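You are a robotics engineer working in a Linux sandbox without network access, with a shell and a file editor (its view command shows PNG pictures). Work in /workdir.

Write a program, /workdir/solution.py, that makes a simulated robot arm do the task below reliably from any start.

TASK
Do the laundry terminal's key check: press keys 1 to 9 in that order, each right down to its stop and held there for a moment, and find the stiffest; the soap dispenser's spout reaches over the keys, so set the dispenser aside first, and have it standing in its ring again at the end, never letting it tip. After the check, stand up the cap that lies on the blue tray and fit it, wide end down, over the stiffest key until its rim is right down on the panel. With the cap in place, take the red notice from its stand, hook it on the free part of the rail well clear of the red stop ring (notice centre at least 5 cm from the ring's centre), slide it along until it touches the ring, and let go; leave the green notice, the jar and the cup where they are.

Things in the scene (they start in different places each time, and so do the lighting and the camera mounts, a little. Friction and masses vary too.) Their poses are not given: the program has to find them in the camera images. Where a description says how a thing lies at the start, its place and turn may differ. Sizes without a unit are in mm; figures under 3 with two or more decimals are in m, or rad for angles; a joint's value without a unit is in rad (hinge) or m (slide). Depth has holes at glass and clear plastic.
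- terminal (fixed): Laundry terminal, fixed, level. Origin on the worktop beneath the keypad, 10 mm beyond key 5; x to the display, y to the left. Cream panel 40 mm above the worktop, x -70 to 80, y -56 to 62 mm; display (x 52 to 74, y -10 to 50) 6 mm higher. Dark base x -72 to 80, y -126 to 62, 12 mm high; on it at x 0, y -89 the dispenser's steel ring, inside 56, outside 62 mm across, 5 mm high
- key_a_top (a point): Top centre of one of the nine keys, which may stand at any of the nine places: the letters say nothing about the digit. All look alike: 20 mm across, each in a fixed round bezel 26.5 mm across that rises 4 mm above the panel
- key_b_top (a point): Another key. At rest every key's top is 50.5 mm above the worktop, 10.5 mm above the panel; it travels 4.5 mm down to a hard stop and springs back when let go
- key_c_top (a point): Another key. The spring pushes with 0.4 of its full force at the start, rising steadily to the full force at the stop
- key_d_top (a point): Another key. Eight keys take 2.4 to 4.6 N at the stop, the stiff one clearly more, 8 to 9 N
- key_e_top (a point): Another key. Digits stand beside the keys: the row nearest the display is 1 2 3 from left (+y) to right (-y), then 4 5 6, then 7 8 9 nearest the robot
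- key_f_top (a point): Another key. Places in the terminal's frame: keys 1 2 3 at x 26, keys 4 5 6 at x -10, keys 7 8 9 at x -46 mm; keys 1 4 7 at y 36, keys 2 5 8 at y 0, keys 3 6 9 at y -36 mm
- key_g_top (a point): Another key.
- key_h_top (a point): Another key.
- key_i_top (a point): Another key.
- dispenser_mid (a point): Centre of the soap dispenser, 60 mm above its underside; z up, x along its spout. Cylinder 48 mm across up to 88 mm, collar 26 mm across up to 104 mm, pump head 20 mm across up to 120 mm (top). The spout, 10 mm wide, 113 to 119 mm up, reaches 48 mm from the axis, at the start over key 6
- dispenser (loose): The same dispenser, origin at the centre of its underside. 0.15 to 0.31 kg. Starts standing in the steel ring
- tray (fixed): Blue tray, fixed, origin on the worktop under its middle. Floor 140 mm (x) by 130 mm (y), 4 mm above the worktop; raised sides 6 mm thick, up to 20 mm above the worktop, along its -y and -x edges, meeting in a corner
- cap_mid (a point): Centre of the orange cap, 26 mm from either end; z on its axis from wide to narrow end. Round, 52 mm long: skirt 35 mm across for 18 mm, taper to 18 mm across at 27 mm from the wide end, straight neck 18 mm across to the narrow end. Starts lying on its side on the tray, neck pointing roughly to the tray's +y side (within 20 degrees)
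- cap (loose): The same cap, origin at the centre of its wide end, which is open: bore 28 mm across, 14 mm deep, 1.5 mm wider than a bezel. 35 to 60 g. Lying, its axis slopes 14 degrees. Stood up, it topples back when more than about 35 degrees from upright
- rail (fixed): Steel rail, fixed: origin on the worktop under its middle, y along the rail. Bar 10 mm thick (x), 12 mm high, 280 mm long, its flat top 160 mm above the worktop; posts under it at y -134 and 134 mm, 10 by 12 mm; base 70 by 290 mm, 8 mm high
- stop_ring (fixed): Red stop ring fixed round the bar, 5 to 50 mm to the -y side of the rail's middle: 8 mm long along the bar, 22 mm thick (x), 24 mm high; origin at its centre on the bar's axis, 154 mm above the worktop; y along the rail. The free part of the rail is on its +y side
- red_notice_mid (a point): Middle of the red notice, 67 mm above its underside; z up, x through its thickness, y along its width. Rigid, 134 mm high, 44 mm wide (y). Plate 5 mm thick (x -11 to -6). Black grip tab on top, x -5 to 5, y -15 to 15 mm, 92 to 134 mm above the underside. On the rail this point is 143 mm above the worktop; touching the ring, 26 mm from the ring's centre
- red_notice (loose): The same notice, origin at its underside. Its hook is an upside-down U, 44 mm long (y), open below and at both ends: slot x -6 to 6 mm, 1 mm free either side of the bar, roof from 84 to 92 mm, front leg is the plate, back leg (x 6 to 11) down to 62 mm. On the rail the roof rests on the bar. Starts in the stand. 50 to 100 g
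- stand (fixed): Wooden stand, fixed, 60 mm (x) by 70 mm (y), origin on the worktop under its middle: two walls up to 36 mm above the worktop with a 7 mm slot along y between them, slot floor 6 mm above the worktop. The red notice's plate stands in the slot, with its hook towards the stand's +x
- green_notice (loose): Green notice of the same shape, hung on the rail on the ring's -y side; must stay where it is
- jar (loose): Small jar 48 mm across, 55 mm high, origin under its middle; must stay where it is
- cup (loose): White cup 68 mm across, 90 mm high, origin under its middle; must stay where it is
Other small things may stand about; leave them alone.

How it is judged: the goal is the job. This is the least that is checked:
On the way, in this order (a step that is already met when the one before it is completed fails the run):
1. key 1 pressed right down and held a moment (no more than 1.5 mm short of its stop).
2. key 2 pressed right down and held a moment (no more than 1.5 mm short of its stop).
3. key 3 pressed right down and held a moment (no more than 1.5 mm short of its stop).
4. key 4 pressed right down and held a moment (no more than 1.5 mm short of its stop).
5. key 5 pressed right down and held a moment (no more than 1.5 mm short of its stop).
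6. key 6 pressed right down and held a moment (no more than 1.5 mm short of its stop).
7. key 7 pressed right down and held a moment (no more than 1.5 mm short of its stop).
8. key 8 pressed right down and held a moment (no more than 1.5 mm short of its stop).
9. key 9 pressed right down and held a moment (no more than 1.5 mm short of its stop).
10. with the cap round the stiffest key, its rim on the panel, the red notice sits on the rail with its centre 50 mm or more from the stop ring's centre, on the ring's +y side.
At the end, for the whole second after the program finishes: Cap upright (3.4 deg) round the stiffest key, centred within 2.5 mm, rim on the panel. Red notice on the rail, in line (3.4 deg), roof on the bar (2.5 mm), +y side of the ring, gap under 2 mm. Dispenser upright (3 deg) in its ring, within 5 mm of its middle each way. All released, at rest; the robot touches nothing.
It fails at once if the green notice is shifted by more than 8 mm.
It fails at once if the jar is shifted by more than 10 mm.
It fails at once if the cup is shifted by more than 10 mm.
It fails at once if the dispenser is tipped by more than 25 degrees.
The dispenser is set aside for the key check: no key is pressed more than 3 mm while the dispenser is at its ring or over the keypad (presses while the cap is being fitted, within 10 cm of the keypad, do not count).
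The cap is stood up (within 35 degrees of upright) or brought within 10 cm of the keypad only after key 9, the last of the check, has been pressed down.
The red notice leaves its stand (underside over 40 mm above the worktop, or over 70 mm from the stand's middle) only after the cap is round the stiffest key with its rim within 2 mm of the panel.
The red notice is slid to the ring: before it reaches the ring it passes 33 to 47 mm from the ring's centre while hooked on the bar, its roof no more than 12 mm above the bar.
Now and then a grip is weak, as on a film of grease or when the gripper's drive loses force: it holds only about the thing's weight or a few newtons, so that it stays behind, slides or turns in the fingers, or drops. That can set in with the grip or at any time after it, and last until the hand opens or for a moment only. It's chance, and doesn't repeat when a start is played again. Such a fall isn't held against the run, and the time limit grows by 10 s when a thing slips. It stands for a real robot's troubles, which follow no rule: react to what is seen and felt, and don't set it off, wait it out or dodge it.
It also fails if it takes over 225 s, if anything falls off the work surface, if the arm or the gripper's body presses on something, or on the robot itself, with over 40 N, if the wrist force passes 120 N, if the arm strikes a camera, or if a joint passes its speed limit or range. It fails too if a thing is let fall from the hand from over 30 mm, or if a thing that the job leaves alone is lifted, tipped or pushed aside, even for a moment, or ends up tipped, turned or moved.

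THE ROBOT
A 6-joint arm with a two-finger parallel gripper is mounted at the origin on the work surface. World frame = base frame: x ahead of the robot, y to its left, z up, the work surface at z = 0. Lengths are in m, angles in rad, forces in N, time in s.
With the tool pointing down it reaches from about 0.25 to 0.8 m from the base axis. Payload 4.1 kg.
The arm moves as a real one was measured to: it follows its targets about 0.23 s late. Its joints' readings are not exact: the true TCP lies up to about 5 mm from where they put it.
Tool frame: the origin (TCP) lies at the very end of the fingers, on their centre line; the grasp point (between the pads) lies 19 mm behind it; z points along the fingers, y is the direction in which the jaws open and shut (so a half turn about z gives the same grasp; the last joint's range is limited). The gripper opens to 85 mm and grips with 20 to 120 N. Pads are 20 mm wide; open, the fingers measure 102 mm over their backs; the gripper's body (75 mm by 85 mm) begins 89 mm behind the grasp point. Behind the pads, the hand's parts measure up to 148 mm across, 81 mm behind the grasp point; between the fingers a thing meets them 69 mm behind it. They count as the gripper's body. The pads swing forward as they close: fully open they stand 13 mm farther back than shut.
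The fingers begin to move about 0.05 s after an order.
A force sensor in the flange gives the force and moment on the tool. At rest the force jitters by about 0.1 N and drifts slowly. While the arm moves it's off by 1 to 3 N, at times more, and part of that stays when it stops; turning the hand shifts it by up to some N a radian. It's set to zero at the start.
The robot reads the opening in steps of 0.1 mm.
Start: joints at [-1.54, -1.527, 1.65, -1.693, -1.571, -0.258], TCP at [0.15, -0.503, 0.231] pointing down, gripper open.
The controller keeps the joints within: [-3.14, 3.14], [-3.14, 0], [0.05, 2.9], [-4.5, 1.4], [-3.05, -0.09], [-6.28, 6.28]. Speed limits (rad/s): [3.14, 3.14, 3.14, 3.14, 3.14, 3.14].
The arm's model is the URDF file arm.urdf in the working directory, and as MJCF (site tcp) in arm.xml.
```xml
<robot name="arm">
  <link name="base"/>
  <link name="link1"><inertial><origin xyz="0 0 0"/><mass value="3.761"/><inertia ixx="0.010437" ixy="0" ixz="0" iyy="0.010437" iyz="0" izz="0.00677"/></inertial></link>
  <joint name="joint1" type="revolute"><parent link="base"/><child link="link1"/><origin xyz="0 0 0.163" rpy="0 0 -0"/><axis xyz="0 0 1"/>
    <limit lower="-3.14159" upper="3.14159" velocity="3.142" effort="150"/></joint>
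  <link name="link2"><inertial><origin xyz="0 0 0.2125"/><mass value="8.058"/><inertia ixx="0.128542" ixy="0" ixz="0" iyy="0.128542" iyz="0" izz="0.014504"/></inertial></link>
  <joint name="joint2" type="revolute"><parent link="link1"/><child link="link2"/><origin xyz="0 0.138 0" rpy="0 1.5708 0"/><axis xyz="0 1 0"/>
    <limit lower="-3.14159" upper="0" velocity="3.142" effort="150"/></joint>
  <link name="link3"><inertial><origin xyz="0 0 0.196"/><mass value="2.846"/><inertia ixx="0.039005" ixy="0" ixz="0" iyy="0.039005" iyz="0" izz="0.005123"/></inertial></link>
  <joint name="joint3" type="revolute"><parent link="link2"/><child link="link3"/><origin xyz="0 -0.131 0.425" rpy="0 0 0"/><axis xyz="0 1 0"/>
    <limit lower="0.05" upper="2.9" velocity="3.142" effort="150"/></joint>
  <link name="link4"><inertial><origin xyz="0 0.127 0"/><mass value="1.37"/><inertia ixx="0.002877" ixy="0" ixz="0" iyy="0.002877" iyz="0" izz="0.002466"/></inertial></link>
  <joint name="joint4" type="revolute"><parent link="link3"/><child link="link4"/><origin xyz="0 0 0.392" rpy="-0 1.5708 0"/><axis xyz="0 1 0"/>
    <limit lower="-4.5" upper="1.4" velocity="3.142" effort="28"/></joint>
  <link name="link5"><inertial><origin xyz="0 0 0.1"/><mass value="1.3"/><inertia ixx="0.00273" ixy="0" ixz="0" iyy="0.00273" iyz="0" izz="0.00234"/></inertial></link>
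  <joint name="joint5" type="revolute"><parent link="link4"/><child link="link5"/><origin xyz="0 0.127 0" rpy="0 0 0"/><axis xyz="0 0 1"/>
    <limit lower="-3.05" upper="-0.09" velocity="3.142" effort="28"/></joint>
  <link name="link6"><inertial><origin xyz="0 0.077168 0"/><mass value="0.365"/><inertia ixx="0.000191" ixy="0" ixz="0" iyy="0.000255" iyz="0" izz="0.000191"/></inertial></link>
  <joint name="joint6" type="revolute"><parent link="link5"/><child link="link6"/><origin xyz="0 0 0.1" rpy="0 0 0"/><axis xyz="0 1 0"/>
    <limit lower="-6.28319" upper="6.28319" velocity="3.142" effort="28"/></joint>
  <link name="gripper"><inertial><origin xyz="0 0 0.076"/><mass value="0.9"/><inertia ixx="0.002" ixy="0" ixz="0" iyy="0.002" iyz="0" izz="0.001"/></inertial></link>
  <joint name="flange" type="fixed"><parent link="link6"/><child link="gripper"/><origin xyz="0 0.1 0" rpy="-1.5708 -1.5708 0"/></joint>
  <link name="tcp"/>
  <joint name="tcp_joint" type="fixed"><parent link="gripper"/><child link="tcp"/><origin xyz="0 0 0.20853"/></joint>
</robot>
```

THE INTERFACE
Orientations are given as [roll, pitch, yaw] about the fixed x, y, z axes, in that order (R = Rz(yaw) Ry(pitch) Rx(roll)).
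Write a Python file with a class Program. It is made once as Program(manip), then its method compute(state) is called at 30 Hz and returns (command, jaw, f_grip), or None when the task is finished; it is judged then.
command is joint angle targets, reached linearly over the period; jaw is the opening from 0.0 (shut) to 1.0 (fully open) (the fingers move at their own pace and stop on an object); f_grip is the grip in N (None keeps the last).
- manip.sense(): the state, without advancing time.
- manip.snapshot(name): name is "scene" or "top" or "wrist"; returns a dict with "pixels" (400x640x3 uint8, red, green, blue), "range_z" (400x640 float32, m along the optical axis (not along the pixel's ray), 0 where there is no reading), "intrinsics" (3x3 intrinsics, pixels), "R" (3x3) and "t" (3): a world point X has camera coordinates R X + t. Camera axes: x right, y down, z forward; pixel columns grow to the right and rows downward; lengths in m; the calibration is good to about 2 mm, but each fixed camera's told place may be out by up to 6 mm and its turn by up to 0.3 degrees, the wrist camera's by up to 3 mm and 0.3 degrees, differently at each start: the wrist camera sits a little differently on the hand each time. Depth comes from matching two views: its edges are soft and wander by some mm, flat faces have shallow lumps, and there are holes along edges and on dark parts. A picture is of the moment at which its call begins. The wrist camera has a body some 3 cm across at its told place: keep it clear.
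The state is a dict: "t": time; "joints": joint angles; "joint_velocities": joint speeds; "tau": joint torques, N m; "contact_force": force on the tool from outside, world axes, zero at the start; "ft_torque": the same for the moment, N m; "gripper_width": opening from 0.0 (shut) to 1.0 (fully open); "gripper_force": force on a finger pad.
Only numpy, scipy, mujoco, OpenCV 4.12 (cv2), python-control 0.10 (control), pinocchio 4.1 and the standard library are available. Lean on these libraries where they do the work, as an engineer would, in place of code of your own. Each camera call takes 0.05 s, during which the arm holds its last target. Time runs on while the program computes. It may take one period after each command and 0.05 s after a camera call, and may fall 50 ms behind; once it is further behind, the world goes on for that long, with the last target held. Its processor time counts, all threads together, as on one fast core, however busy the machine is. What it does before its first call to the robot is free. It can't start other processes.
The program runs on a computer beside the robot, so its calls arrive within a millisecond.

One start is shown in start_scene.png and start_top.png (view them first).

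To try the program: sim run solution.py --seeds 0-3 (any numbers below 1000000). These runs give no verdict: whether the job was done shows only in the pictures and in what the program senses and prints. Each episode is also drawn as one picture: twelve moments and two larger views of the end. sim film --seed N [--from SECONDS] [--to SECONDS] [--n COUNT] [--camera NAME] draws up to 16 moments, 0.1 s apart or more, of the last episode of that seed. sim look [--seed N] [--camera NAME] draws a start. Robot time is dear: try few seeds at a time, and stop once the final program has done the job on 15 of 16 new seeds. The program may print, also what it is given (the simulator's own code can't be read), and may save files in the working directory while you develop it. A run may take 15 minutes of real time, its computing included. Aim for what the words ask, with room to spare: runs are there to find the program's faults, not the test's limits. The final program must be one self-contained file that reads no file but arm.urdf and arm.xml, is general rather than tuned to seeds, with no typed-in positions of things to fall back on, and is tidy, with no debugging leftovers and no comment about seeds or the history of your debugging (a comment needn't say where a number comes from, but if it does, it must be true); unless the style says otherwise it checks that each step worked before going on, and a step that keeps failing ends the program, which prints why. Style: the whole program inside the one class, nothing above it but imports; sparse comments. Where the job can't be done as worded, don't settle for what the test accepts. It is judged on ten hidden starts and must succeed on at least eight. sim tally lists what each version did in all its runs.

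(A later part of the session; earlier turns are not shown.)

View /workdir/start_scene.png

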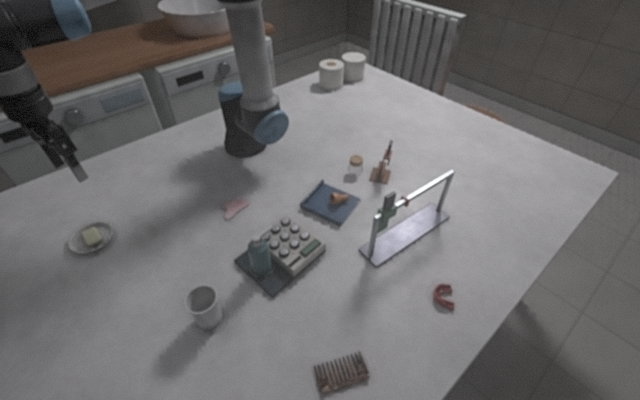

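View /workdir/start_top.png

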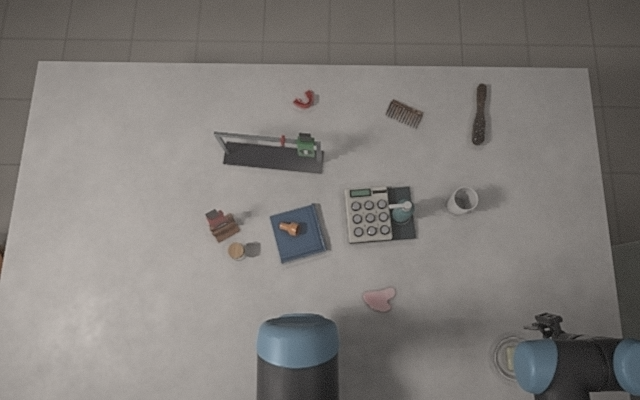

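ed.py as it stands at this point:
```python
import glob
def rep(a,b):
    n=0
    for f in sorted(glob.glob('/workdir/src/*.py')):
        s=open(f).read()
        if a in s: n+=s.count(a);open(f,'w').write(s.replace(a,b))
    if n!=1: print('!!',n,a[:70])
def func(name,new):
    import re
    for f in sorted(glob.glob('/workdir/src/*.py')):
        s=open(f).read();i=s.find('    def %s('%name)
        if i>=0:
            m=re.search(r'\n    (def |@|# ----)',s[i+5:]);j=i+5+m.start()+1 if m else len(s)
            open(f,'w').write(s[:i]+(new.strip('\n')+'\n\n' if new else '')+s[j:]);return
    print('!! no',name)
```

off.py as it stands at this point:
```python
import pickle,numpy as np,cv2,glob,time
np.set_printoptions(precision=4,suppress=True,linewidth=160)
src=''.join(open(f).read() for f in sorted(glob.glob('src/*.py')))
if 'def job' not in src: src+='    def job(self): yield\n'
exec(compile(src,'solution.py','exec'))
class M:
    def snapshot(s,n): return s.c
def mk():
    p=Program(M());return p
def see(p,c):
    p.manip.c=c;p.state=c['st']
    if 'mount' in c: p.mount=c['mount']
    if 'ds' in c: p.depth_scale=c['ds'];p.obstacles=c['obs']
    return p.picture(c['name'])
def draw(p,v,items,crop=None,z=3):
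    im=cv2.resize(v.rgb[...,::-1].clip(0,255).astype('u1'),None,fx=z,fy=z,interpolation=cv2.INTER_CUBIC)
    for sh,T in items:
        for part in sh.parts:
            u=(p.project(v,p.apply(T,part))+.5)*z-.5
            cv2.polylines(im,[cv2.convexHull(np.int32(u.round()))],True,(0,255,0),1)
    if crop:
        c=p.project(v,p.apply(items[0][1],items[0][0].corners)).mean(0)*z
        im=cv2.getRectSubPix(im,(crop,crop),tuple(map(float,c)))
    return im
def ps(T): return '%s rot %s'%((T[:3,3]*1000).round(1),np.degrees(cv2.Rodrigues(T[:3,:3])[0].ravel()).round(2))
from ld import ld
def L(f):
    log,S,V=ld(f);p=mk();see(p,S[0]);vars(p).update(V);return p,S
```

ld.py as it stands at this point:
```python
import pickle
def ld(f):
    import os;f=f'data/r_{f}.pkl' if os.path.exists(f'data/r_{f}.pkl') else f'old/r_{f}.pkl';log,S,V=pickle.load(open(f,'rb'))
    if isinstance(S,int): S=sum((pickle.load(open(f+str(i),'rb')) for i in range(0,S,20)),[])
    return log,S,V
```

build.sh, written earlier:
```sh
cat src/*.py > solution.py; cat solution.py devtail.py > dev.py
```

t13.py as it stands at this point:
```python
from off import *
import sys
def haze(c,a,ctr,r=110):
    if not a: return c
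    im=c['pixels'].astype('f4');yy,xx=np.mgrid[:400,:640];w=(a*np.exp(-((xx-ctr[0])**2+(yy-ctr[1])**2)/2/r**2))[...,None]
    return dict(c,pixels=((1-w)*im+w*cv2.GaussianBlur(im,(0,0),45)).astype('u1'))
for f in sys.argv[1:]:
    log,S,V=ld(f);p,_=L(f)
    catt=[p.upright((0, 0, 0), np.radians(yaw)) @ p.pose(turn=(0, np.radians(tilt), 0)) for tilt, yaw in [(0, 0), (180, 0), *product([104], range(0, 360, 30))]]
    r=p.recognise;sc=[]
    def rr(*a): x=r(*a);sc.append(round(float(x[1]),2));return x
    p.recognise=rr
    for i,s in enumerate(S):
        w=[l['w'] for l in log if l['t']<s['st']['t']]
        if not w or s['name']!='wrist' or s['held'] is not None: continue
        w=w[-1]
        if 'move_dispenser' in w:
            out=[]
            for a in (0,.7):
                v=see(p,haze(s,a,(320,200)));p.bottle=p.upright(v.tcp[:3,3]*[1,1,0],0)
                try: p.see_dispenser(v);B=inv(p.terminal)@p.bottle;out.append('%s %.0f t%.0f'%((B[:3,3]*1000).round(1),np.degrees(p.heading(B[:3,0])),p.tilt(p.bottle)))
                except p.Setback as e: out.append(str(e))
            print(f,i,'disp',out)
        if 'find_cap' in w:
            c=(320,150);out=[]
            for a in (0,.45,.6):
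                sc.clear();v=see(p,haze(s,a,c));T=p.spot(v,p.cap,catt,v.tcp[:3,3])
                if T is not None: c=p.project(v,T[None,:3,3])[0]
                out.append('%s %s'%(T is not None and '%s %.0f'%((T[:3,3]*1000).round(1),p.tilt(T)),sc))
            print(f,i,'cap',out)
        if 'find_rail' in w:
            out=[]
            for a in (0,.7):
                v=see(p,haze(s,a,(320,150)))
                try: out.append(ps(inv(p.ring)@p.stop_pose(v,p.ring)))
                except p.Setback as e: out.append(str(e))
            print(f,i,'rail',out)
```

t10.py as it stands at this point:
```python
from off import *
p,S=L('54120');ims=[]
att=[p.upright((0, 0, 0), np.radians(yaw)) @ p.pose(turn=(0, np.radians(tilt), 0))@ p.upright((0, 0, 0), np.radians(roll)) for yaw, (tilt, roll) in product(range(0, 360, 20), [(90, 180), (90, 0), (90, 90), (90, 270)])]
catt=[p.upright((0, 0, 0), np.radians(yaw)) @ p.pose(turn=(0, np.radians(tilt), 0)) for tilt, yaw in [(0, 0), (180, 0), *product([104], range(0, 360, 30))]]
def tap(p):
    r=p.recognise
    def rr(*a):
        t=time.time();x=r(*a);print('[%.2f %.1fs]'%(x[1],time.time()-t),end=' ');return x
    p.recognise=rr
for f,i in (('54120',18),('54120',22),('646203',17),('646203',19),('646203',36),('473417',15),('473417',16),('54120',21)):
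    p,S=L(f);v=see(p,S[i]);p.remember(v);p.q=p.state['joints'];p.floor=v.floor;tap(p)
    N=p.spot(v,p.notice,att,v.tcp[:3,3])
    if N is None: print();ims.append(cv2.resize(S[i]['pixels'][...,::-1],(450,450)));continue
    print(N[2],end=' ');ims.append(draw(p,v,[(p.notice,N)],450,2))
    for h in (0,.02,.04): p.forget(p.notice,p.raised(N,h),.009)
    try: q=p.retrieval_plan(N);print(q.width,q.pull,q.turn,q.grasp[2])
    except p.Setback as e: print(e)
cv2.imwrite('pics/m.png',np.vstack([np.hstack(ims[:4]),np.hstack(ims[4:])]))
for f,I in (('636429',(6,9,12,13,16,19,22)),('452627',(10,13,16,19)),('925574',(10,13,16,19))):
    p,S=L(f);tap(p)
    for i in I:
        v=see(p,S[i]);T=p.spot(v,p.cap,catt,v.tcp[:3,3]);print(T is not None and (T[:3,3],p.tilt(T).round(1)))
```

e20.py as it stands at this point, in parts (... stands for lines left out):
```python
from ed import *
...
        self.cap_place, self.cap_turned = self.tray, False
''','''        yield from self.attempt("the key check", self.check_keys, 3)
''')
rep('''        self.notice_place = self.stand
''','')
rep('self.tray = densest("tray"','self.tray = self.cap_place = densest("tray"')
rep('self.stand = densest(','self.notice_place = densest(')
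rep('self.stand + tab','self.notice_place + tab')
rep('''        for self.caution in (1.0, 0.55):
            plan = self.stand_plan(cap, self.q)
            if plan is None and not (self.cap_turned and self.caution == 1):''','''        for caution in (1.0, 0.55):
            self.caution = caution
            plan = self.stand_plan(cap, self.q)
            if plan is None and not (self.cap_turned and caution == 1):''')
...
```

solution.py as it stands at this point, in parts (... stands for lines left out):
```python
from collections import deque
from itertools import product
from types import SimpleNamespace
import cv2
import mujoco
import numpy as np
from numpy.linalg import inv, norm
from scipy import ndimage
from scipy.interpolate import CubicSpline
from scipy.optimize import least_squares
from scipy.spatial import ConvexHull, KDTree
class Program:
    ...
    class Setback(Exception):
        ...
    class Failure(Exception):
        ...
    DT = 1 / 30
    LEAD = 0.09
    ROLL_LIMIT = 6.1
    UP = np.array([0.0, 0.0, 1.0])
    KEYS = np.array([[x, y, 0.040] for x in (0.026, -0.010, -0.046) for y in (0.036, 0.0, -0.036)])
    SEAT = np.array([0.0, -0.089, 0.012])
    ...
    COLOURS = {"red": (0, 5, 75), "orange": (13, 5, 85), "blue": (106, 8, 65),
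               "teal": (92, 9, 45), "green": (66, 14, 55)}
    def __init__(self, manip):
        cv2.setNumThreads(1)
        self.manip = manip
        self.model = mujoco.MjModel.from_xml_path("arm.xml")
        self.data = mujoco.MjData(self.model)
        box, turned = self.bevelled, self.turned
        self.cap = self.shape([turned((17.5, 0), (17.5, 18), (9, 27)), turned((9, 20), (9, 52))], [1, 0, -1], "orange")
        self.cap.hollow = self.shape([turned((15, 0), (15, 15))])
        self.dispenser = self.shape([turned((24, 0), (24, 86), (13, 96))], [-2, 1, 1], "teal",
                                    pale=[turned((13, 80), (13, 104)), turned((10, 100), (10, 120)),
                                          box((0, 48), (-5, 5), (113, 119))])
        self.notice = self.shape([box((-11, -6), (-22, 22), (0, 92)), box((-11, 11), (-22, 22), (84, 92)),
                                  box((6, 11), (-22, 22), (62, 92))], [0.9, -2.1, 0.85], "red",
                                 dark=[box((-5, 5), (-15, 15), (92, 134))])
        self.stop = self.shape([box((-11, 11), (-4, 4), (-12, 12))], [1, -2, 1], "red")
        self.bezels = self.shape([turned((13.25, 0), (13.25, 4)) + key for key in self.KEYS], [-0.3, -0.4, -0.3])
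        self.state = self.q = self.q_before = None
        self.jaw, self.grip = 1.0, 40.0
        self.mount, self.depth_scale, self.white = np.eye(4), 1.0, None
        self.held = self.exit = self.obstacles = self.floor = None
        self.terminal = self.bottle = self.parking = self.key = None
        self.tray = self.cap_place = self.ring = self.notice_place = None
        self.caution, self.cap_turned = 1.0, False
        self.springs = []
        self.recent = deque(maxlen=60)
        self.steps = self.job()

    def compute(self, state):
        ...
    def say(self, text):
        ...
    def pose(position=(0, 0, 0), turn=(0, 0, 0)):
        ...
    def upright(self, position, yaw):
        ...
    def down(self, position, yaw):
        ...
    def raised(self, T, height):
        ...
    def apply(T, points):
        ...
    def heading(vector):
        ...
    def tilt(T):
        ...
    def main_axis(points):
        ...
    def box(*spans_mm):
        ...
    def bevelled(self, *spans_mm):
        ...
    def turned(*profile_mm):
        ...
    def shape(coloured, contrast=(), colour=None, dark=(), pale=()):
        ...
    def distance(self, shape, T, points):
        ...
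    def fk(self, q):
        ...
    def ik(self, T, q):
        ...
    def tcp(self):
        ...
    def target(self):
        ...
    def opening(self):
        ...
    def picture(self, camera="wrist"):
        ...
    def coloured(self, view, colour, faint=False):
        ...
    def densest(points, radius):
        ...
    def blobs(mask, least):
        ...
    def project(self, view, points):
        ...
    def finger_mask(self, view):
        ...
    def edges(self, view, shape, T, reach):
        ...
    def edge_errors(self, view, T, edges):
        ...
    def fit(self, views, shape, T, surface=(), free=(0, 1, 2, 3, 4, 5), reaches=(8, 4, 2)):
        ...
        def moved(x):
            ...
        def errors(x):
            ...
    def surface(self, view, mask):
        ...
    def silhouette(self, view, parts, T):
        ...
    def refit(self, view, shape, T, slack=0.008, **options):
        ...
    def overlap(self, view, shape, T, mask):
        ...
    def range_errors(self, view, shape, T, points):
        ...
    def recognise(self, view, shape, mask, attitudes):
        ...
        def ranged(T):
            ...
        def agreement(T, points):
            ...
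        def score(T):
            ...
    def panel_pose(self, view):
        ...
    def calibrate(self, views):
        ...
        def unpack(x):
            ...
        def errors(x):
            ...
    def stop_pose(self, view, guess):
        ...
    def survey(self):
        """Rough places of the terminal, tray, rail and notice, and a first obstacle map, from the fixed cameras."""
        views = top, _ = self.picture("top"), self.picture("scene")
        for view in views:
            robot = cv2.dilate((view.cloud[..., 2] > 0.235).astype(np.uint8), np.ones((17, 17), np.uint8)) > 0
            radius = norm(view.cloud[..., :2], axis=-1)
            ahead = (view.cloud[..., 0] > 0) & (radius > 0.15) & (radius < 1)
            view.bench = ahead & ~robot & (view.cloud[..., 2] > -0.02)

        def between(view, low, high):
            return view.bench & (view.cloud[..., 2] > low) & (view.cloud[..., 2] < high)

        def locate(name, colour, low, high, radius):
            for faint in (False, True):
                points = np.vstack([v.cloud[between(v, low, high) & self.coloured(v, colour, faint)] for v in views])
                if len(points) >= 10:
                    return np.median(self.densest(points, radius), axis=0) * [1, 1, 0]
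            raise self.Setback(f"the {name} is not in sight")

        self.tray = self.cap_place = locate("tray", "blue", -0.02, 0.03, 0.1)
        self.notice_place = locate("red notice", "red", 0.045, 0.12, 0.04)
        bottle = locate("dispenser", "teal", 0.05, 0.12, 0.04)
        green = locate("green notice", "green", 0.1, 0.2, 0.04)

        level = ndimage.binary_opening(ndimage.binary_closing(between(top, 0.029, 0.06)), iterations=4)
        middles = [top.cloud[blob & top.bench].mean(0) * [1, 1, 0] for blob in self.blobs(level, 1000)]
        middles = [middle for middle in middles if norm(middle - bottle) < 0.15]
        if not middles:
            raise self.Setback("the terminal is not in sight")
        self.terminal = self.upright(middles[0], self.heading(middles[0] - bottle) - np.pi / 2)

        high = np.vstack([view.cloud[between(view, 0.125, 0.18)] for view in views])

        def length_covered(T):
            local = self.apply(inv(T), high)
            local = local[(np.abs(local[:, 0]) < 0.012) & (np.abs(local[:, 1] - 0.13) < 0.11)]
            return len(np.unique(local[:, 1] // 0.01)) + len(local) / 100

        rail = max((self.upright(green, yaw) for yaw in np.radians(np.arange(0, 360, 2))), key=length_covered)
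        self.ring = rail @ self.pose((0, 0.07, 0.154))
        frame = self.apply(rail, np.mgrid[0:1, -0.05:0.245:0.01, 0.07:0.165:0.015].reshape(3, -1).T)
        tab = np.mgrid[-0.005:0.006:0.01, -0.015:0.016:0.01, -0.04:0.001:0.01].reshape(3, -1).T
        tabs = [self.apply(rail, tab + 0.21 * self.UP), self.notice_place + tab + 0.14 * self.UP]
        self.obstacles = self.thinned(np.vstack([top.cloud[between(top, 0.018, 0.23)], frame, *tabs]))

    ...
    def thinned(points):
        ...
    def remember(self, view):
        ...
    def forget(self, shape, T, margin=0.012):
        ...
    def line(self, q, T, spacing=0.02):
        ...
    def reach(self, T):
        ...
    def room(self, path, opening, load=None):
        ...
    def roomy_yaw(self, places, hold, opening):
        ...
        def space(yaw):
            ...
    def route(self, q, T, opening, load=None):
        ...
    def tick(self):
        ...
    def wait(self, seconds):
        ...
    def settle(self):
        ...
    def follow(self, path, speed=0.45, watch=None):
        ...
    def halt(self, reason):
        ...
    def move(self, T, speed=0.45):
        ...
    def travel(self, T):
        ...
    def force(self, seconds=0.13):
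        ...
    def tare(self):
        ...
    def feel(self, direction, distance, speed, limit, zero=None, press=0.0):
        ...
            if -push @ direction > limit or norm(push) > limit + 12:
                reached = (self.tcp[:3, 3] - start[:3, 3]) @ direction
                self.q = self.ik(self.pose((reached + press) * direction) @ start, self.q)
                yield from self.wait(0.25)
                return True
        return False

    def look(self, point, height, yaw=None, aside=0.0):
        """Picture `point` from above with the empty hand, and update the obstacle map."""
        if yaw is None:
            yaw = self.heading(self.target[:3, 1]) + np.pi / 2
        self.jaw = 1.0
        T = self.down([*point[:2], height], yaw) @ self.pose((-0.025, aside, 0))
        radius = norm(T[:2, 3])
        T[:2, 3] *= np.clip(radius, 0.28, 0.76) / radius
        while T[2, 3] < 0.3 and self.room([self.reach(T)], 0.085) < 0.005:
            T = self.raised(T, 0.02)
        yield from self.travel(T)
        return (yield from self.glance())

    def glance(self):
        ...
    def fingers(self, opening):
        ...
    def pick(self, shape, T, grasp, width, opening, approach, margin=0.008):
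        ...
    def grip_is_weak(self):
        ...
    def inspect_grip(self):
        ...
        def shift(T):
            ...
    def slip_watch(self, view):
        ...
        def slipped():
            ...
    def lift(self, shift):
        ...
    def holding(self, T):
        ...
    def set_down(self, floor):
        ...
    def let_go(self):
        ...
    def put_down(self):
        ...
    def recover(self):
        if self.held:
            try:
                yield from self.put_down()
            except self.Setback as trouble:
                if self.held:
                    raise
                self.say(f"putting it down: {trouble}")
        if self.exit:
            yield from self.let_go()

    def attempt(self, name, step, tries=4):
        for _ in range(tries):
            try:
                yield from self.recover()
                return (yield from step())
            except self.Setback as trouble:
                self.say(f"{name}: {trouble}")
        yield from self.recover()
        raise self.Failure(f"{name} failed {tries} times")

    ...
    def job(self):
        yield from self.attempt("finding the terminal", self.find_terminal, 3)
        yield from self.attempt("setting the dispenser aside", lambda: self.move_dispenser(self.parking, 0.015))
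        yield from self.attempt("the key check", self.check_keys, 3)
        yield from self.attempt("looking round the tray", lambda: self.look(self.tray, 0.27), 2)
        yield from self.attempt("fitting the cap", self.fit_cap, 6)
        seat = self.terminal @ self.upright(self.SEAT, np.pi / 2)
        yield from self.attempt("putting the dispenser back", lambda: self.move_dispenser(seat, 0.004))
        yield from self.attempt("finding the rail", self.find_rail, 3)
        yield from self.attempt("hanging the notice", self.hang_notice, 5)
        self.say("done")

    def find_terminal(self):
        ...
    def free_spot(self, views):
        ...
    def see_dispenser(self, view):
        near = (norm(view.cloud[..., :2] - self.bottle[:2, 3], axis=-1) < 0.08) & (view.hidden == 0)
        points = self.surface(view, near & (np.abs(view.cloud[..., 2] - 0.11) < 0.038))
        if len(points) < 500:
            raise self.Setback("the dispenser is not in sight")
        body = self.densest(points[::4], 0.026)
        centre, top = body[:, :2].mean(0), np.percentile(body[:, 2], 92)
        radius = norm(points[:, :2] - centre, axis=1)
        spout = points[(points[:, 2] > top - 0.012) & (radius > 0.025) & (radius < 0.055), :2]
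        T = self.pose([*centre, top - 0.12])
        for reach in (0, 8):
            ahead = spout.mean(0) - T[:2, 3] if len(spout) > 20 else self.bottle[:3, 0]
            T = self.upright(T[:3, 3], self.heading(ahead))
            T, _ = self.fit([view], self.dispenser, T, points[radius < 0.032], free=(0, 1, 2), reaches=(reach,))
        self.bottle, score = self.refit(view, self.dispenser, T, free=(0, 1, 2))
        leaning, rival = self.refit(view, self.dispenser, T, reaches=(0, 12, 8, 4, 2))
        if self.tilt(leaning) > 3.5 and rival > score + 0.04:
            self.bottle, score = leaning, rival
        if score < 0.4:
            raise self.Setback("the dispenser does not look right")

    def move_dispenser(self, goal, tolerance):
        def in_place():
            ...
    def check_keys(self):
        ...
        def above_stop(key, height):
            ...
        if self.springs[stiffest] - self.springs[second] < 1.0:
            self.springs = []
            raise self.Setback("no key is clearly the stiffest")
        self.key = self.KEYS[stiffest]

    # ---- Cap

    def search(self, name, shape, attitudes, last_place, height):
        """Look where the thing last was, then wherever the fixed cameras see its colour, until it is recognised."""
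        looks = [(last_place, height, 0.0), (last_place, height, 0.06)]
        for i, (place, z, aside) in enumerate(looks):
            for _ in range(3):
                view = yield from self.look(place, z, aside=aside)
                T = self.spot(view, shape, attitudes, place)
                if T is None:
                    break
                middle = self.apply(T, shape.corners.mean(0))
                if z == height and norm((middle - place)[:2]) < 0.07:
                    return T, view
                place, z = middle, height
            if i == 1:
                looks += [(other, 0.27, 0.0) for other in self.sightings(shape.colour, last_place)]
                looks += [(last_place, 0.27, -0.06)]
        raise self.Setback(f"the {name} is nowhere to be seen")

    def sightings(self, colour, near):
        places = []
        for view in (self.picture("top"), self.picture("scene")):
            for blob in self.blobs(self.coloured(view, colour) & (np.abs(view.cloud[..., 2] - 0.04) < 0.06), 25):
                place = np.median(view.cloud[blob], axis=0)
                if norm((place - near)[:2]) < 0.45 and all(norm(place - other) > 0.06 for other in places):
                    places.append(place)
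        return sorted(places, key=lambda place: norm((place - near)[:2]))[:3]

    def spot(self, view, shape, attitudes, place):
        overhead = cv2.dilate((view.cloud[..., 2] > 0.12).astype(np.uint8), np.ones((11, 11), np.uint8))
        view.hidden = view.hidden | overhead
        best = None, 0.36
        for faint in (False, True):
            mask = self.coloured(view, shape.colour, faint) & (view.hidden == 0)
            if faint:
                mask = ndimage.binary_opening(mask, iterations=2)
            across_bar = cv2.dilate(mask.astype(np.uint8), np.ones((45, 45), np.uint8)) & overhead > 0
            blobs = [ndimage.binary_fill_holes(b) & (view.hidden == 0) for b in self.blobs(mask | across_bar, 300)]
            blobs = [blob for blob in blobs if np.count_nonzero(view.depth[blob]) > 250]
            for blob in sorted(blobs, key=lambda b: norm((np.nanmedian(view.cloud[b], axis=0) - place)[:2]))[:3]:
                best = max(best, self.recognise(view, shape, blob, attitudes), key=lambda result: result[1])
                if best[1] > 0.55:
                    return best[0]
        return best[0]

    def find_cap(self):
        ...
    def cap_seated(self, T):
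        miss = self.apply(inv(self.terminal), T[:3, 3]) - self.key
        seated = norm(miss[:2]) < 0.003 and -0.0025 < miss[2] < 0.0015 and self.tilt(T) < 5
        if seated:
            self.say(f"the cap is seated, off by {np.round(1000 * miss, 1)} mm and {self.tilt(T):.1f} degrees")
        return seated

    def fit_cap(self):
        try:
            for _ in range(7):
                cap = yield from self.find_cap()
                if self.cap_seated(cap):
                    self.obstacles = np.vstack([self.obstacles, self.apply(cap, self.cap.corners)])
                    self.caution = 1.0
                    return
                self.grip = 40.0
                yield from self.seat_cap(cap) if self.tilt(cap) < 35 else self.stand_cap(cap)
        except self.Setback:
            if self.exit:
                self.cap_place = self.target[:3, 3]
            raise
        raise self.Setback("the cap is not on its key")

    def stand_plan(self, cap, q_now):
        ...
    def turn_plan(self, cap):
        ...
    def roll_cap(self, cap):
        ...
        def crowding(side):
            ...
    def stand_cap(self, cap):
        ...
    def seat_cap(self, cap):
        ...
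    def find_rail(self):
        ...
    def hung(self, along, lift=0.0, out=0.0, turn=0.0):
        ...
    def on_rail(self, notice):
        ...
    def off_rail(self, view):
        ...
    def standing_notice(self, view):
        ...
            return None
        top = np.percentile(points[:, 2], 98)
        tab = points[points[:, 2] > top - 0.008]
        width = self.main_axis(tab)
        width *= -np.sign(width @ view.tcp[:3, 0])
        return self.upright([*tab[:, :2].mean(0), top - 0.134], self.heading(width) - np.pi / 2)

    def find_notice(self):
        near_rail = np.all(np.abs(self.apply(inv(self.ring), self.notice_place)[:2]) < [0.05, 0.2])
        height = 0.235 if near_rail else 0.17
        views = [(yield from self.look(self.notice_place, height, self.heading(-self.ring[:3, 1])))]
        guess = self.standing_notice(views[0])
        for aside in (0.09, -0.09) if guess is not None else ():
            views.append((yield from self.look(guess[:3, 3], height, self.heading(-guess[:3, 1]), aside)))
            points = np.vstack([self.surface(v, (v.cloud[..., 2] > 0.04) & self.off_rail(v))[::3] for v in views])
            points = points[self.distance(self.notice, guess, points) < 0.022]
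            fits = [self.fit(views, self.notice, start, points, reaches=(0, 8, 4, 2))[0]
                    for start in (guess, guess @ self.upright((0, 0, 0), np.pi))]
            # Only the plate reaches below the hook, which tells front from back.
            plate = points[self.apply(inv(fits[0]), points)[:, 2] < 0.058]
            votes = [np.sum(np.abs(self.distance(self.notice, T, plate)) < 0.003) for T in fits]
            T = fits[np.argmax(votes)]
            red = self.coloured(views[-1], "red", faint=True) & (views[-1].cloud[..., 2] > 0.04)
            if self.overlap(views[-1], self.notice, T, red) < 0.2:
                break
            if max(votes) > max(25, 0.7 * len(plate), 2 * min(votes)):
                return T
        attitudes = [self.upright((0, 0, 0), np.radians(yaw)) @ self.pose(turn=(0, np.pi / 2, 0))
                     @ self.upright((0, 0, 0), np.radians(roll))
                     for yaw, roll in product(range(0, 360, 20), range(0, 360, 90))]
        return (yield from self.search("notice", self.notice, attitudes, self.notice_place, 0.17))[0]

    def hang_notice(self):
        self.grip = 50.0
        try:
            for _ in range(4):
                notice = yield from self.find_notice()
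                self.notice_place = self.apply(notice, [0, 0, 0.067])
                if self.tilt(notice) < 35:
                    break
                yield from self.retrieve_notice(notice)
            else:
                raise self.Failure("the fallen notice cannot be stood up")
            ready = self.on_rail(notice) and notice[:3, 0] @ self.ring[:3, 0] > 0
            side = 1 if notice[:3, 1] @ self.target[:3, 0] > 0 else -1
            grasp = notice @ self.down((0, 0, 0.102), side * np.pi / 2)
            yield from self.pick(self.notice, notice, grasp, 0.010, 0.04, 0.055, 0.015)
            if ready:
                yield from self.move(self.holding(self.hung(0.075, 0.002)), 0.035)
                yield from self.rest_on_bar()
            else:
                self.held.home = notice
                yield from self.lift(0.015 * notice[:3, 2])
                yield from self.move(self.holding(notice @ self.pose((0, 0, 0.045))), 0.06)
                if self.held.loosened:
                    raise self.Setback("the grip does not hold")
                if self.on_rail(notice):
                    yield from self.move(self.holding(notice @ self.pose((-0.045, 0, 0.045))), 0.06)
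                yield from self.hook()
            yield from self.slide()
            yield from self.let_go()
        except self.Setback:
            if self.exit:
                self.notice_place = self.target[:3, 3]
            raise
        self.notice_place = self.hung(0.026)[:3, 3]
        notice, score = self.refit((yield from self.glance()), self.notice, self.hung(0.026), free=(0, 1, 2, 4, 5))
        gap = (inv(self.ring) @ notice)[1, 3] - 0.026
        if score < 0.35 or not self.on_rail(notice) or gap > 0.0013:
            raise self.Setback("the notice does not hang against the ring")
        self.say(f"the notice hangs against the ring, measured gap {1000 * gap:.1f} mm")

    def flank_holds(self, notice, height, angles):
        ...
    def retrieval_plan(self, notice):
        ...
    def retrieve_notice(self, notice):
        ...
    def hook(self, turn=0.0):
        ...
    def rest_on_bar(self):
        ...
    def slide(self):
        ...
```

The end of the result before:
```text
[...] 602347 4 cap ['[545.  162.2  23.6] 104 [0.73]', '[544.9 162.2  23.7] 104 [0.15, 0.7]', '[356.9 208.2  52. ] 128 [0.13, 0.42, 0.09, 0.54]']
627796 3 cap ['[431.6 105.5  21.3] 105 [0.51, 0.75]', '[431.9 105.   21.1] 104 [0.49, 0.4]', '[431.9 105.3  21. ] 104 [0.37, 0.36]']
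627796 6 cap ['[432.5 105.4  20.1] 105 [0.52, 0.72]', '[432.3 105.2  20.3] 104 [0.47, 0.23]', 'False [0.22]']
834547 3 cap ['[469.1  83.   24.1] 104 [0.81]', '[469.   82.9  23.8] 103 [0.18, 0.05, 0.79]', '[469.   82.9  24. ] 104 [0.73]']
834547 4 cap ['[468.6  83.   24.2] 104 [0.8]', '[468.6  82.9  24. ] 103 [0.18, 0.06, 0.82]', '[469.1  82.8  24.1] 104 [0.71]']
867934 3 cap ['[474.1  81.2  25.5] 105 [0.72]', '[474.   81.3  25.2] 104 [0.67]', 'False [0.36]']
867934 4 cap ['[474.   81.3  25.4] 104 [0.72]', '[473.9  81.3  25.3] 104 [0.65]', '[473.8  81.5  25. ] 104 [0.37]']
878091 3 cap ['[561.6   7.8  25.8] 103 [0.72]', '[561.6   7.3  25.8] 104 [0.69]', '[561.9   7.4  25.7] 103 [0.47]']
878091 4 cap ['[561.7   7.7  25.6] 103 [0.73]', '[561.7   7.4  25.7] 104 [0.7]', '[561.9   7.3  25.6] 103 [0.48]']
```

```bash
cd /workdir && cat > e22.py <<'EOF'
from ed import *
func('search','''
    def search(self, name, shape, attitudes, last_place, height):
        """Look where the thing last was, then wherever its colour has newly appeared, until it is recognised."""
        def plausible(place):
            lookalike = np.sum(norm((self.first_seen[shape.colour] - place)[:, :2], axis=1) < 0.025) > 10
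            return norm((place - last_place)[:2]) < (0.1 if lookalike else 0.45)

        looks = [(last_place, height, None), (last_place, height, 0.07)]
        for i, (place, z, aside) in enumerate(looks):
            for _ in range(3):
                view = yield from self.look(place, z, aside=aside)
                T = self.spot(view, shape, attitudes, place, plausible)
                if T is None:
                    break
                middle = self.apply(T, shape.corners.mean(0))
                if z == height and norm((middle - place)[:2]) < 0.07:
                    return T, view
                place, z = middle, height
            if i == 1:
                others = sorted(filter(plausible, self.sightings(shape.colour)), key=lambda p: norm(p - last_place))
                looks += [(other, 0.27, None) for other in (*others[:3], last_place)]
        raise self.Setback(f"the {name} is nowhere to be seen")
''')
func('sightings','''
    def sightings(self, colour):
        places = []
        for view in (self.picture("top"), self.picture("scene")):
            for blob in self.blobs(self.coloured(view, colour) & (np.abs(view.cloud[..., 2] - 0.04) < 0.06), 25):
                place = np.median(view.cloud[blob], axis=0)
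                if all(norm(place - other) > 0.06 for other in places):
                    places.append(place)
        return places
''')
rep('def spot(self, view, shape, attitudes, place):','def spot(self, view, shape, attitudes, place, plausible):')
rep('''            blobs = [blob for blob in blobs if np.count_nonzero(view.depth[blob]) > 250]
            for blob in sorted(blobs, key=lambda b: norm((np.nanmedian(view.cloud[b], axis=0) - place)[:2]))[:3]:
''','''            blobs = [(np.nanmedian(view.cloud[b], axis=0), b) for b in blobs if np.count_nonzero(view.depth[b]) > 250]
            blobs = [(norm((centre - place)[:2]), b) for centre, b in blobs if plausible(centre)]
            for _, blob in sorted(blobs, key=lambda item: item[0])[:3]:
''')
rep('''        level = ndimage.binary_opening(ndimage''','''        for colour in ("orange", "red"):
            self.first_seen[colour] = np.vstack([v.cloud[between(v, 0, 0.12) & self.coloured(v, colour)] for v in views])

        level = ndimage.binary_opening(ndimage''')
rep('''        for colour in ("orange", "red"):
            self.first_seen[colour] = np.vstack([v.cloud[between(v, 0, 0.12) & self.coloured(v, colour)] for v in views])

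''','''        self.first_seen = {colour: np.vstack([v.cloud[between(v, 0, 0.12) & self.coloured(v, colour)] for v in views])
                           for colour in ("orange", "red")}

''')
rep('''0.1, 0.2, 0.04)

        self.first''','''0.1, 0.2, 0.04)
        self.first''')
rep('self.obstacles = self.floor = None','self.obstacles = self.floor = self.first_seen = None')
rep('self.caution, self.cap_turned = 1.0, False','self.caution, self.sidestep, self.cap_turned = 1.0, 0.0, False')
rep('yaw=None, aside=0.0):','yaw=None, aside=None):')
rep('self.pose((-0.025, aside, 0))','self.pose((-0.025, self.sidestep if aside is None else aside, 0))')
rep('''        for _ in range(tries):
            try:
''','''        for i in range(tries):
            self.sidestep = (0.0, -0.05, 0.05)[i % 3]
            try:
''')
rep('''        if score < 0.4:
            raise self.Setback("the dispenser does''','''        if score < 0.3:
            raise self.Setback("the dispenser does''')
EOF
python e22.py; sh build.sh; awk 'length>120{print FILENAME": "$0}' src/*.py
cat > t14.py <<'EOF'
from off import *
import sys
exec(open('t13.py').read().split('for f in sys')[0].split('import sys')[1])
def run(g):
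    try:
        while 1: next(g)
    except StopIteration as e: return e.value
for f in sys.argv[1:]:
    log,S,V=ld(f);p,_=L(f)
    def nop(): return;yield
    p.settle=nop
    W=[([l['w'] for l in log if l['t']<s['st']['t']] or [[]])[-1] for s in S]
    rf=p.refit;sc=[]
    def rr(*a,**k): x=rf(*a,**k);sc.append(round(float(x[1]),2));return x
    p.refit=rr
    for i,s in enumerate(S):
        w=W[i]
        if s['held'] is not None:
            sh=p.dispenser if 'move_dispenser' in w else p.cap if 'fit_cap' in w else p.notice;out=[]
            for a in (0,.55):
                see(p,haze(s,a,(320,290)));p.held=SimpleNamespace(shape=sh,pose=s['held'].copy());sc.clear()
                try: v,d=run(p.inspect_grip());out.append('%s %.2f n%d'%(ps(inv(s['held'])@p.held.pose),max(sc),len(sc)))
                except p.Setback as e: out.append(str(e)+str(max(sc)))
            print(f,i,sh.colour,out)
    idx=[i for i,w in enumerate(W) if 'find_notice' in w][:2]
    for a,c in ((0,0),(.55,(320,200)),(.55,(450,200)),(.55,(190,200))):
        it=iter(idx)
        def look(*x,**k): return see(p,haze(S[next(it)],a,c));yield
        p.look=look
        try: print('notice',ps(run(p.find_notice())))
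        except Exception as e: print('notice',repr(e))
        T,s=p.refit(see(p,haze(S[-1],a,c)),p.notice,p.hung(.026),free=(0,1,2,4,5));print(' end',ps(inv(p.hung(.026))@T),s)
        t0=p.terminal;vs=[see(p,haze(S[i],a,c)) for i in range(2,6)]
        try: p.calibrate(vs);print(' cal',ps(p.mount),ps(inv(t0)@p.terminal))
        except p.Setback as e: print(e)
        p.terminal=t0
EOF
(python t14.py 134019 > o1 & python t14.py 925574 > o2 & python t14.py 452627 >o3; wait); cat o1 o2 o3; rm o1 o2 o3; sed -i 's/v.tcp\[:3,3\])/v.tcp[:3,3],lambda x:True)/' t10.py; python t10.py
```

```text
134019 7 teal ['[-0.4  0.5 -0.7] rot [0. 0. 0.] 0.84 n2', '[-0.6  0.5 -0.7] rot [-0.    0.74 -0.  ] 0.59 n16']
134019 8 teal ['[-0.1  0.1  0.1] rot [-0.    0.68  0.  ] 0.63 n2', '[ 0.8 -0.  -0.1] rot [0. 0. 0.] 0.42 n16']
134019 14 orange ['[ 0.3 -0.8 -1.4] rot [0. 0. 0.] 0.78 n2', '[ 0.3 -0.7 -1.4] rot [0. 0. 0.] 0.76 n2']
134019 15 orange ['[-0.1  0.1 -0.1] rot [0. 0. 0.] 0.78 n2', '[-0.1 -0.1 -0.1] rot [0. 0. 0.] 0.76 n2']
134019 17 orange ['[-0.   0.3 -0.1] rot [0. 0. 0.] 0.87 n2', '[ 0.1  0.7 -0.3] rot [0. 0. 0.] 0.74 n2']
134019 18 orange ['[0.3 0.1 0. ] rot [0. 0. 0.] 0.88 n2', '[ 0.3  0.4 -0. ] rot [0. 0. 0.] 0.66 n2']
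134019 21 teal ['[-0.2  0.8 -0.3] rot [0. 0. 0.] 0.64 n2', '[ 0.1  0.3 -0.5] rot [0. 0. 0.] 0.42 n16']
134019 22 teal ['[-0.2 -0.2 -0.1] rot [0. 0. 0.] 0.76 n2', '[ 0.  -0.3 -0.2] rot [0. 0. 0.] 0.55 n16']
134019 28 red ['[0.9 0.7 0.7] rot [0. 0. 0.] 0.54 n16', '[0.9 0.6 0.7] rot [0. 0. 0.] 0.52 n16']
134019 29 red ['[-0.4  0.4 -0.1] rot [0. 0. 0.] 0.80 n2', '[-0.2  0.4 -0.1] rot [0. 0. 0.] 0.70 n2']
134019 30 red ['[ 0.2 -0.2 -0.3] rot [0. 0. 0.] 0.71 n2', '[ 0.3 -0.7 -0.4] rot [0. 0. 0.] 0.58 n16']
notice TypeError("'NoneType' object is not subscriptable")
 end [ 0.4 -0.3 -0.3] rot [-0.   -0.12 -0.55] 0.696568286953484
 cal [ 0.8 -1.  -0.1] rot [-0.24 -0.11 -0.01] [-0.2  0.1  0.8] rot [ 0.  0. -0.]
notice TypeError("'NoneType' object is not subscriptable")
 end [-2.  -0.5 -0. ] rot [-0.    1.56  0.54] 0.5525553588795853
 cal [ 0.8 -1.  -0.1] rot [-0.24 -0.12 -0.01] [-0.2  0.1  0.8] rot [-0.   -0.01  0.  ]
notice TypeError("'NoneType' object is not subscriptable")
 end [ 0.5 -0.4 -0.3] rot [-0.   -0.18 -0.5 ] 0.6600095677858526
 cal [ 0.8 -1.  -0.1] rot [-0.24 -0.12 -0.01] [-0.2  0.1  0.7] rot [0.01 0.01 0.  ]
notice TypeError("'NoneType' object is not subscriptable")
 end [ 0.1 -0.3 -0.2] rot [ 0.    0.1  -0.71] 0.6598912608243531
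 cal [ 0.8 -1.  -0.1] rot [-0.24 -0.11 -0.01] [-0.2  0.1  0.8] rot [0. 0. 0.]
925574 7 teal ['[-0.7  0.7 -0.7] rot [0. 0. 0.] 0.83 n2', '[-0.6  0.8 -0.7] rot [0. 0. 0.] 0.80 n2']
925574 8 teal ['[-0.6  0.   0.1] rot [0. 0. 0.] 0.77 n2', '[-0.3  0.1  0.1] rot [0. 0. 0.] 0.61 n2']
925574 11 orange ['[ 0.4 -0.8  1.1] rot [0. 0. 0.] 0.73 n2', '[ 0.4 -0.7  1. ] rot [0. 0. 0.] 0.73 n2']
925574 12 orange ['[-0. -0. -0.] rot [0. 0. 0.] 0.65 n2', '[-0.   0.1 -0. ] rot [0. 0. 0.] 0.64 n2']
925574 14 orange ['[-1.5  0.8 -1.4] rot [0. 0. 0.] 0.88 n2', '[-1.4  0.9 -1.4] rot [0. 0. 0.] 0.88 n2']
925574 15 orange ['[ 0.6  0.  -0.4] rot [0. 0. 0.] 0.85 n2', '[ 0.6 -0.1 -0.4] rot [0. 0. 0.] 0.86 n2']
925574 17 orange ['[-0.2  0.6 -0.2] rot [0. 0. 0.] 0.83 n2', '[-0.2  0.5 -0.2] rot [0. 0. 0.] 0.83 n2']
925574 18 orange ['[-0.   0.2 -0.2] rot [0. 0. 0.] 0.85 n2', '[-0.1  0.3 -0.2] rot [0. 0. 0.] 0.82 n2']
925574 21 teal ['[-1.6  0.9 -0.9] rot [0. 0. 0.] 0.73 n2', '[-1.5  1.  -0.9] rot [0. 0. 0.] 0.62 n2']
925574 22 teal ['[ 0.5 -0.2 -0.2] rot [0. 0. 0.] 0.84 n2', '[ 0.6 -0.3 -0.1] rot [0. 0. 0.] 0.82 n2']
925574 28 red ['[0.8 0.9 0. ] rot [0. 0. 0.] 0.64 n2', '[ 0.7  0.7 -0.1] rot [0. 0. 0.] 0.62 n2']
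925574 29 red ['[ 0.1 -0.1  0.3] rot [0. 0. 0.] 0.79 n2', '[ 0.  -0.1  0.3] rot [0. 0. 0.] 0.76 n2']
925574 30 red ['[ 0.3 -0.7 -0.5] rot [0. 0. 0.] 0.70 n2', '[ 0.4 -0.7 -0.4] rot [0. 0. 0.] 0.63 n2']
notice TypeError("'NoneType' object is not subscriptable")
 end [ 0.1 -1.4 -0.1] rot [-0.   -0.21  0.93] 0.6510242509286377
 cal [ 1.5 -2.4  0.3] rot [-0.03  0.13  0.01] [0.6 0.6 0.7] rot [-0.    0.01 -0.  ]
notice TypeError("'NoneType' object is not subscriptable")
 end [ 1.3 -1.6 -0.1] rot [-0.02 -0.96  1.57] 0.5681516004203554
 cal [ 1.5 -2.4  0.3] rot [-0.02  0.12  0.01] [0.6 0.6 0.7] rot [-0.    0.01 -0.  ]
notice TypeError("'NoneType' object is not subscriptable")
 end [-0.2 -1.6 -0.1] rot [-0.01 -0.03  1.25] 0.6240533051997648
 cal [ 1.5 -2.4  0.3] rot [-0.03  0.12  0.01] [0.6 0.6 0.7] rot [-0.01  0.01 -0.  ]
notice TypeError("'NoneType' object is not subscriptable")
 end [ 0.3 -0.7 -0.1] rot [-0.   -0.38  0.77] 0.6482427087031544
 cal [ 1.5 -2.4  0.3] rot [-0.03  0.12  0.01] [0.6 0.6 0.7] rot [-0.    0.01 -0.  ]
452627 7 teal ['[-1.2  0.6 -1. ] rot [0. 0. 0.] 0.81 n2', '[-1.   0.6 -1. ] rot [0. 0. 0.] 0.80 n2']
452627 8 teal ['[-0.5  0.3  0.2] rot [0. 0. 0.] 0.71 n2', '[-0.3  0.3  0.2] rot [0. 0. 0.] 0.65 n2']
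452627 11 orange ['[ 0.7 -0.7 -0.4] rot [0. 0. 0.] 0.73 n2', '[ 0.7 -0.7 -0.4] rot [0. 0. 0.] 0.73 n2']
452627 12 orange ['[ 0.1 -0.   0. ] rot [0. 0. 0.] 0.73 n2', '[ 0.1 -0.   0. ] rot [0. 0. 0.] 0.74 n2']
452627 14 orange ['[-1.5  0.7 -1.3] rot [0. 0. 0.] 0.88 n2', '[-1.4  0.5 -1.3] rot [0. 0. 0.] 0.88 n2']
452627 15 orange ['[ 0.2  0.3 -0.2] rot [0. 0. 0.] 0.87 n2', '[-5.8  0.2  0.6] rot [0.   7.67 0.  ] 0.85 n2']
452627 17 orange ['[-0.5  0.6 -0.9] rot [0. 0. 0.] 0.86 n2', '[-0.5  0.5 -0.9] rot [0. 0. 0.] 0.84 n2']
452627 18 orange ['[ 0.2  0.5 -0. ] rot [0. 0. 0.] 0.81 n2', '[ 0.2  0.4 -0. ] rot [0. 0. 0.] 0.81 n2']
452627 21 teal ['[-2.2  1.  -0.8] rot [0. 0. 0.] 0.71 n16', '[-2.2  1.  -0.8] rot [0. 0. 0.] 0.67 n2']
452627 22 teal ['[ 0.4 -0.5  0.1] rot [0. 0. 0.] 0.83 n2', '[ 0.5 -0.6  0. ] rot [0. 0. 0.] 0.78 n2']
452627 28 red ['[ 1.1  0.6 -0.1] rot [0. 0. 0.] 0.62 n2', '[ 1.1  0.7 -0.1] rot [0. 0. 0.] 0.61 n2']
452627 29 red ['[-0.8  0.7  0.2] rot [0. 0. 0.] 0.69 n2', '[-1.   0.6  0.2] rot [0. 0. 0.] 0.70 n2']
452627 30 red ['[-0.6 -0.2  0. ] rot [0. 0. 0.] 0.60 n2', '[-0.6  0.   0.1] rot [ 0.29 -0.   -0.  ] 0.61 n5']
notice TypeError("'NoneType' object is not subscriptable")
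 end [ 0.5 -0.9 -0.1] rot [ 0.   -0.54 -0.15] 0.5894271491862421
 cal [-2.6 -2.6  0.2] rot [-0.12  0.    0.01] [1.  0.6 0. ] rot [-0.  0. -0.]
notice TypeError("'NoneType' object is not subscriptable")
 end [ 0.5 -1.2 -0.1] rot [ 0.   -0.46 -0.91] 0.5311603885252728
 cal [-2.6 -2.6  0.2] rot [-0.12  0.    0.01] [1.  0.6 0.1] rot [-0.    0.01  0.  ]
notice TypeError("'NoneType' object is not subscriptable")
 end [-0.4 -0.8 -0.1] rot [-0.01  0.21  2.08] 0.5861965175390517
 cal [-2.6 -2.6  0.2] rot [-0.12  0.    0.01] [1.  0.6 0.1] rot [0.01 0.   0.  ]
notice TypeError("'NoneType' object is not subscriptable")
 end [ 0.4 -0.8 -0.1] rot [-0.   -0.44 -0.13] 0.5938698203160108
 cal [-2.6 -2.6  0.2] rot [-0.12 -0.    0.01] [1.  0.6 0.1] rot [-0.01  0.01  0.  ]
Traceback (most recent call last):
  File "/workdir/t10.py", line 11, in <module>
    p,S=L(f);v=see(p,S[i]);p.remember(v);p.q=p.state['joints'];p.floor=v.floor;tap(p)
                     ~^^^
IndexError: list index out of range
```

```bash
cd /workdir && cat > e23.py <<'EOF'
from ed import *
import glob,re
rep('self.tray = self.cap_place = locate','self.tray = locate')
rep('self.notice_place = locate','self.stand = locate')
rep('self.notice_place + tab','self.stand + tab')
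rep('self.tray = self.cap_place = self.ring = self.notice_place = None','self.tray = self.stand = self.ring = self.last_place = None')
rep('''        yield from self.attempt("looking round''','''        self.last_place = self.tray
        yield from self.attempt("looking round''')
rep('''        yield from self.attempt("hanging''','''        self.last_place = self.stand
        yield from self.attempt("hanging''')
func('fit_cap','''
    def fit_cap(self):
        self.grip = 40.0
        for _ in range(7):
            cap = yield from self.find_cap()
            if self.cap_seated(cap):
                self.obstacles = np.vstack([self.obstacles, self.apply(cap, self.cap.corners)])
                self.caution = 1.0
                return
            yield from self.seat_cap(cap) if self.tilt(cap) < 35 else self.stand_cap(cap)
        raise self.Setback("the cap is not on its key")
''')
s=open('src/d_job.py').read()
i=s.index('        try:\n            for _ in range(4):\n                notice');j=s.index('        except self.Setback:\n            if self.exit:\n                self.notice_place');k=s.index('        self.notice_place = self.hung(0.026)')
body=''.join(l[4:] for l in s[i:j].splitlines(True)[1:])
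s=s[:i]+body+s[k:]
s=s.replace('self.cap_place','self.last_place').replace('self.notice_place','self.last_place')
s=s.replace('attitudes, self.last_place, ','attitudes, ').replace('attitudes, last_place, height','attitudes, height')
s=s.replace('''        def plausible(place):
''','''        last_place = self.last_place

        def plausible(place):
''')
open('src/d_job.py','w').write(s)
rep('''        if self.exit:
            yield from self.let_go()
''','''        if self.exit:
            self.last_place = self.target[:3, 3]
            yield from self.let_go()
''')
EOF
python e23.py; sh build.sh; awk 'length>120{print FILENAME": "$0}' src/*.py; sed -n '/def hang_notice/,/def flank/p' solution.py
sed -i 's/^        p.look=look/        p.look=look;p.last_place=p.fk(S[idx[0]]["st"]["joints"])[:3,3]/; s/if s\[.held.\] is not None:/if 0:/' t14.py; python t14.py 134019 925574 452627 | grep notice; for f in 54120 646203 473417; do python -c "
from ld import ld
log,S,V=ld('$f')
print($f,[(i,([l['w'] for l in log if l['t']<s['st']['t']] or [[]])[-1][4:6]) for i,s in enumerate(S) if s['held'] is None and i>3])"; done
```

```text
    def hang_notice(self):
        self.grip = 50.0
        for _ in range(4):
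            notice = yield from self.find_notice()
            self.last_place = self.apply(notice, [0, 0, 0.067])
            if self.tilt(notice) < 35:
                break
            yield from self.retrieve_notice(notice)
        else:
            raise self.Failure("the fallen notice cannot be stood up")
        ready = self.on_rail(notice) and notice[:3, 0] @ self.ring[:3, 0] > 0
        side = 1 if notice[:3, 1] @ self.target[:3, 0] > 0 else -1
        grasp = notice @ self.down((0, 0, 0.102), side * np.pi / 2)
        yield from self.pick(self.notice, notice, grasp, 0.010, 0.04, 0.055, 0.015)
        if ready:
            yield from self.move(self.holding(self.hung(0.075, 0.002)), 0.035)
            yield from self.rest_on_bar()
        else:
            self.held.home = notice
            yield from self.lift(0.015 * notice[:3, 2])
            yield from self.move(self.holding(notice @ self.pose((0, 0, 0.045))), 0.06)
            if self.held.loosened:
                raise self.Setback("the grip does not hold")
            if self.on_rail(notice):
                yield from self.move(self.holding(notice @ self.pose((-0.045, 0, 0.045))), 0.06)
            yield from self.hook()
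        yield from self.slide()
        yield from self.let_go()
        self.last_place = self.hung(0.026)[:3, 3]
        notice, score = self.refit((yield from self.glance()), self.notice, self.hung(0.026), free=(0, 1, 2, 4, 5))
        gap = (inv(self.ring) @ notice)[1, 3] - 0.026
        if score < 0.35 or not self.on_rail(notice) or gap > 0.0013:
            raise self.Setback("the notice does not hang against the ring")
        self.say(f"the notice hangs against the ring, measured gap {1000 * gap:.1f} mm")

    def flank_holds(self, notice, height, angles):
notice [551.6 274.    2.9] rot [-0.02  3.87 -2.28]
notice [551.9 274.1   2.8] rot [ 0.21  3.63 -2.12]
notice [551.5 273.8   2.8] rot [-0.16  3.92 -2.07]
notice [551.7 273.5   2.8] rot [-0.27  3.76 -2.06]
notice [598.5 392.3   3.4] rot [  0.17   4.11 -21.85]
notice [598.4 392.5   3.5] rot [  0.31   4.15 -21.92]
notice [598.4 392.3   3.5] rot [  0.19   4.17 -21.92]
notice [598.4 392.2   3.4] rot [  0.13   4.14 -21.77]
notice [562.9 226.    3.4] rot [  0.29   3.84 -12.9 ]
notice [562.7 226.    3.5] rot [  0.24   3.99 -13.03]
notice [562.9 225.9   3.3] rot [  0.22   3.86 -12.31]
notice [563.  226.1   3.4] rot [  0.33   3.8  -12.95]
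54120 [(4, ['glance', 'settle']), (5, ['glance', 'settle']), (6, ['glance', 'settle']), (8, ['glance', 'settle']), (9, ['glance', 'settle']), (10, ['glance', 'settle'])]
646203 [(4, ['glance', 'settle']), (5, ['glance', 'settle']), (6, ['glance', 'settle']), (8, ['glance', 'settle']), (11, ['settle', 'tick'])]
473417 [(4, ['glance', 'settle']), (5, ['glance', 'settle']), (6, ['glance', 'settle']), (8, ['glance', 'settle']), (9, ['glance', 'settle']), (10, ['glance', 'settle'])]
```

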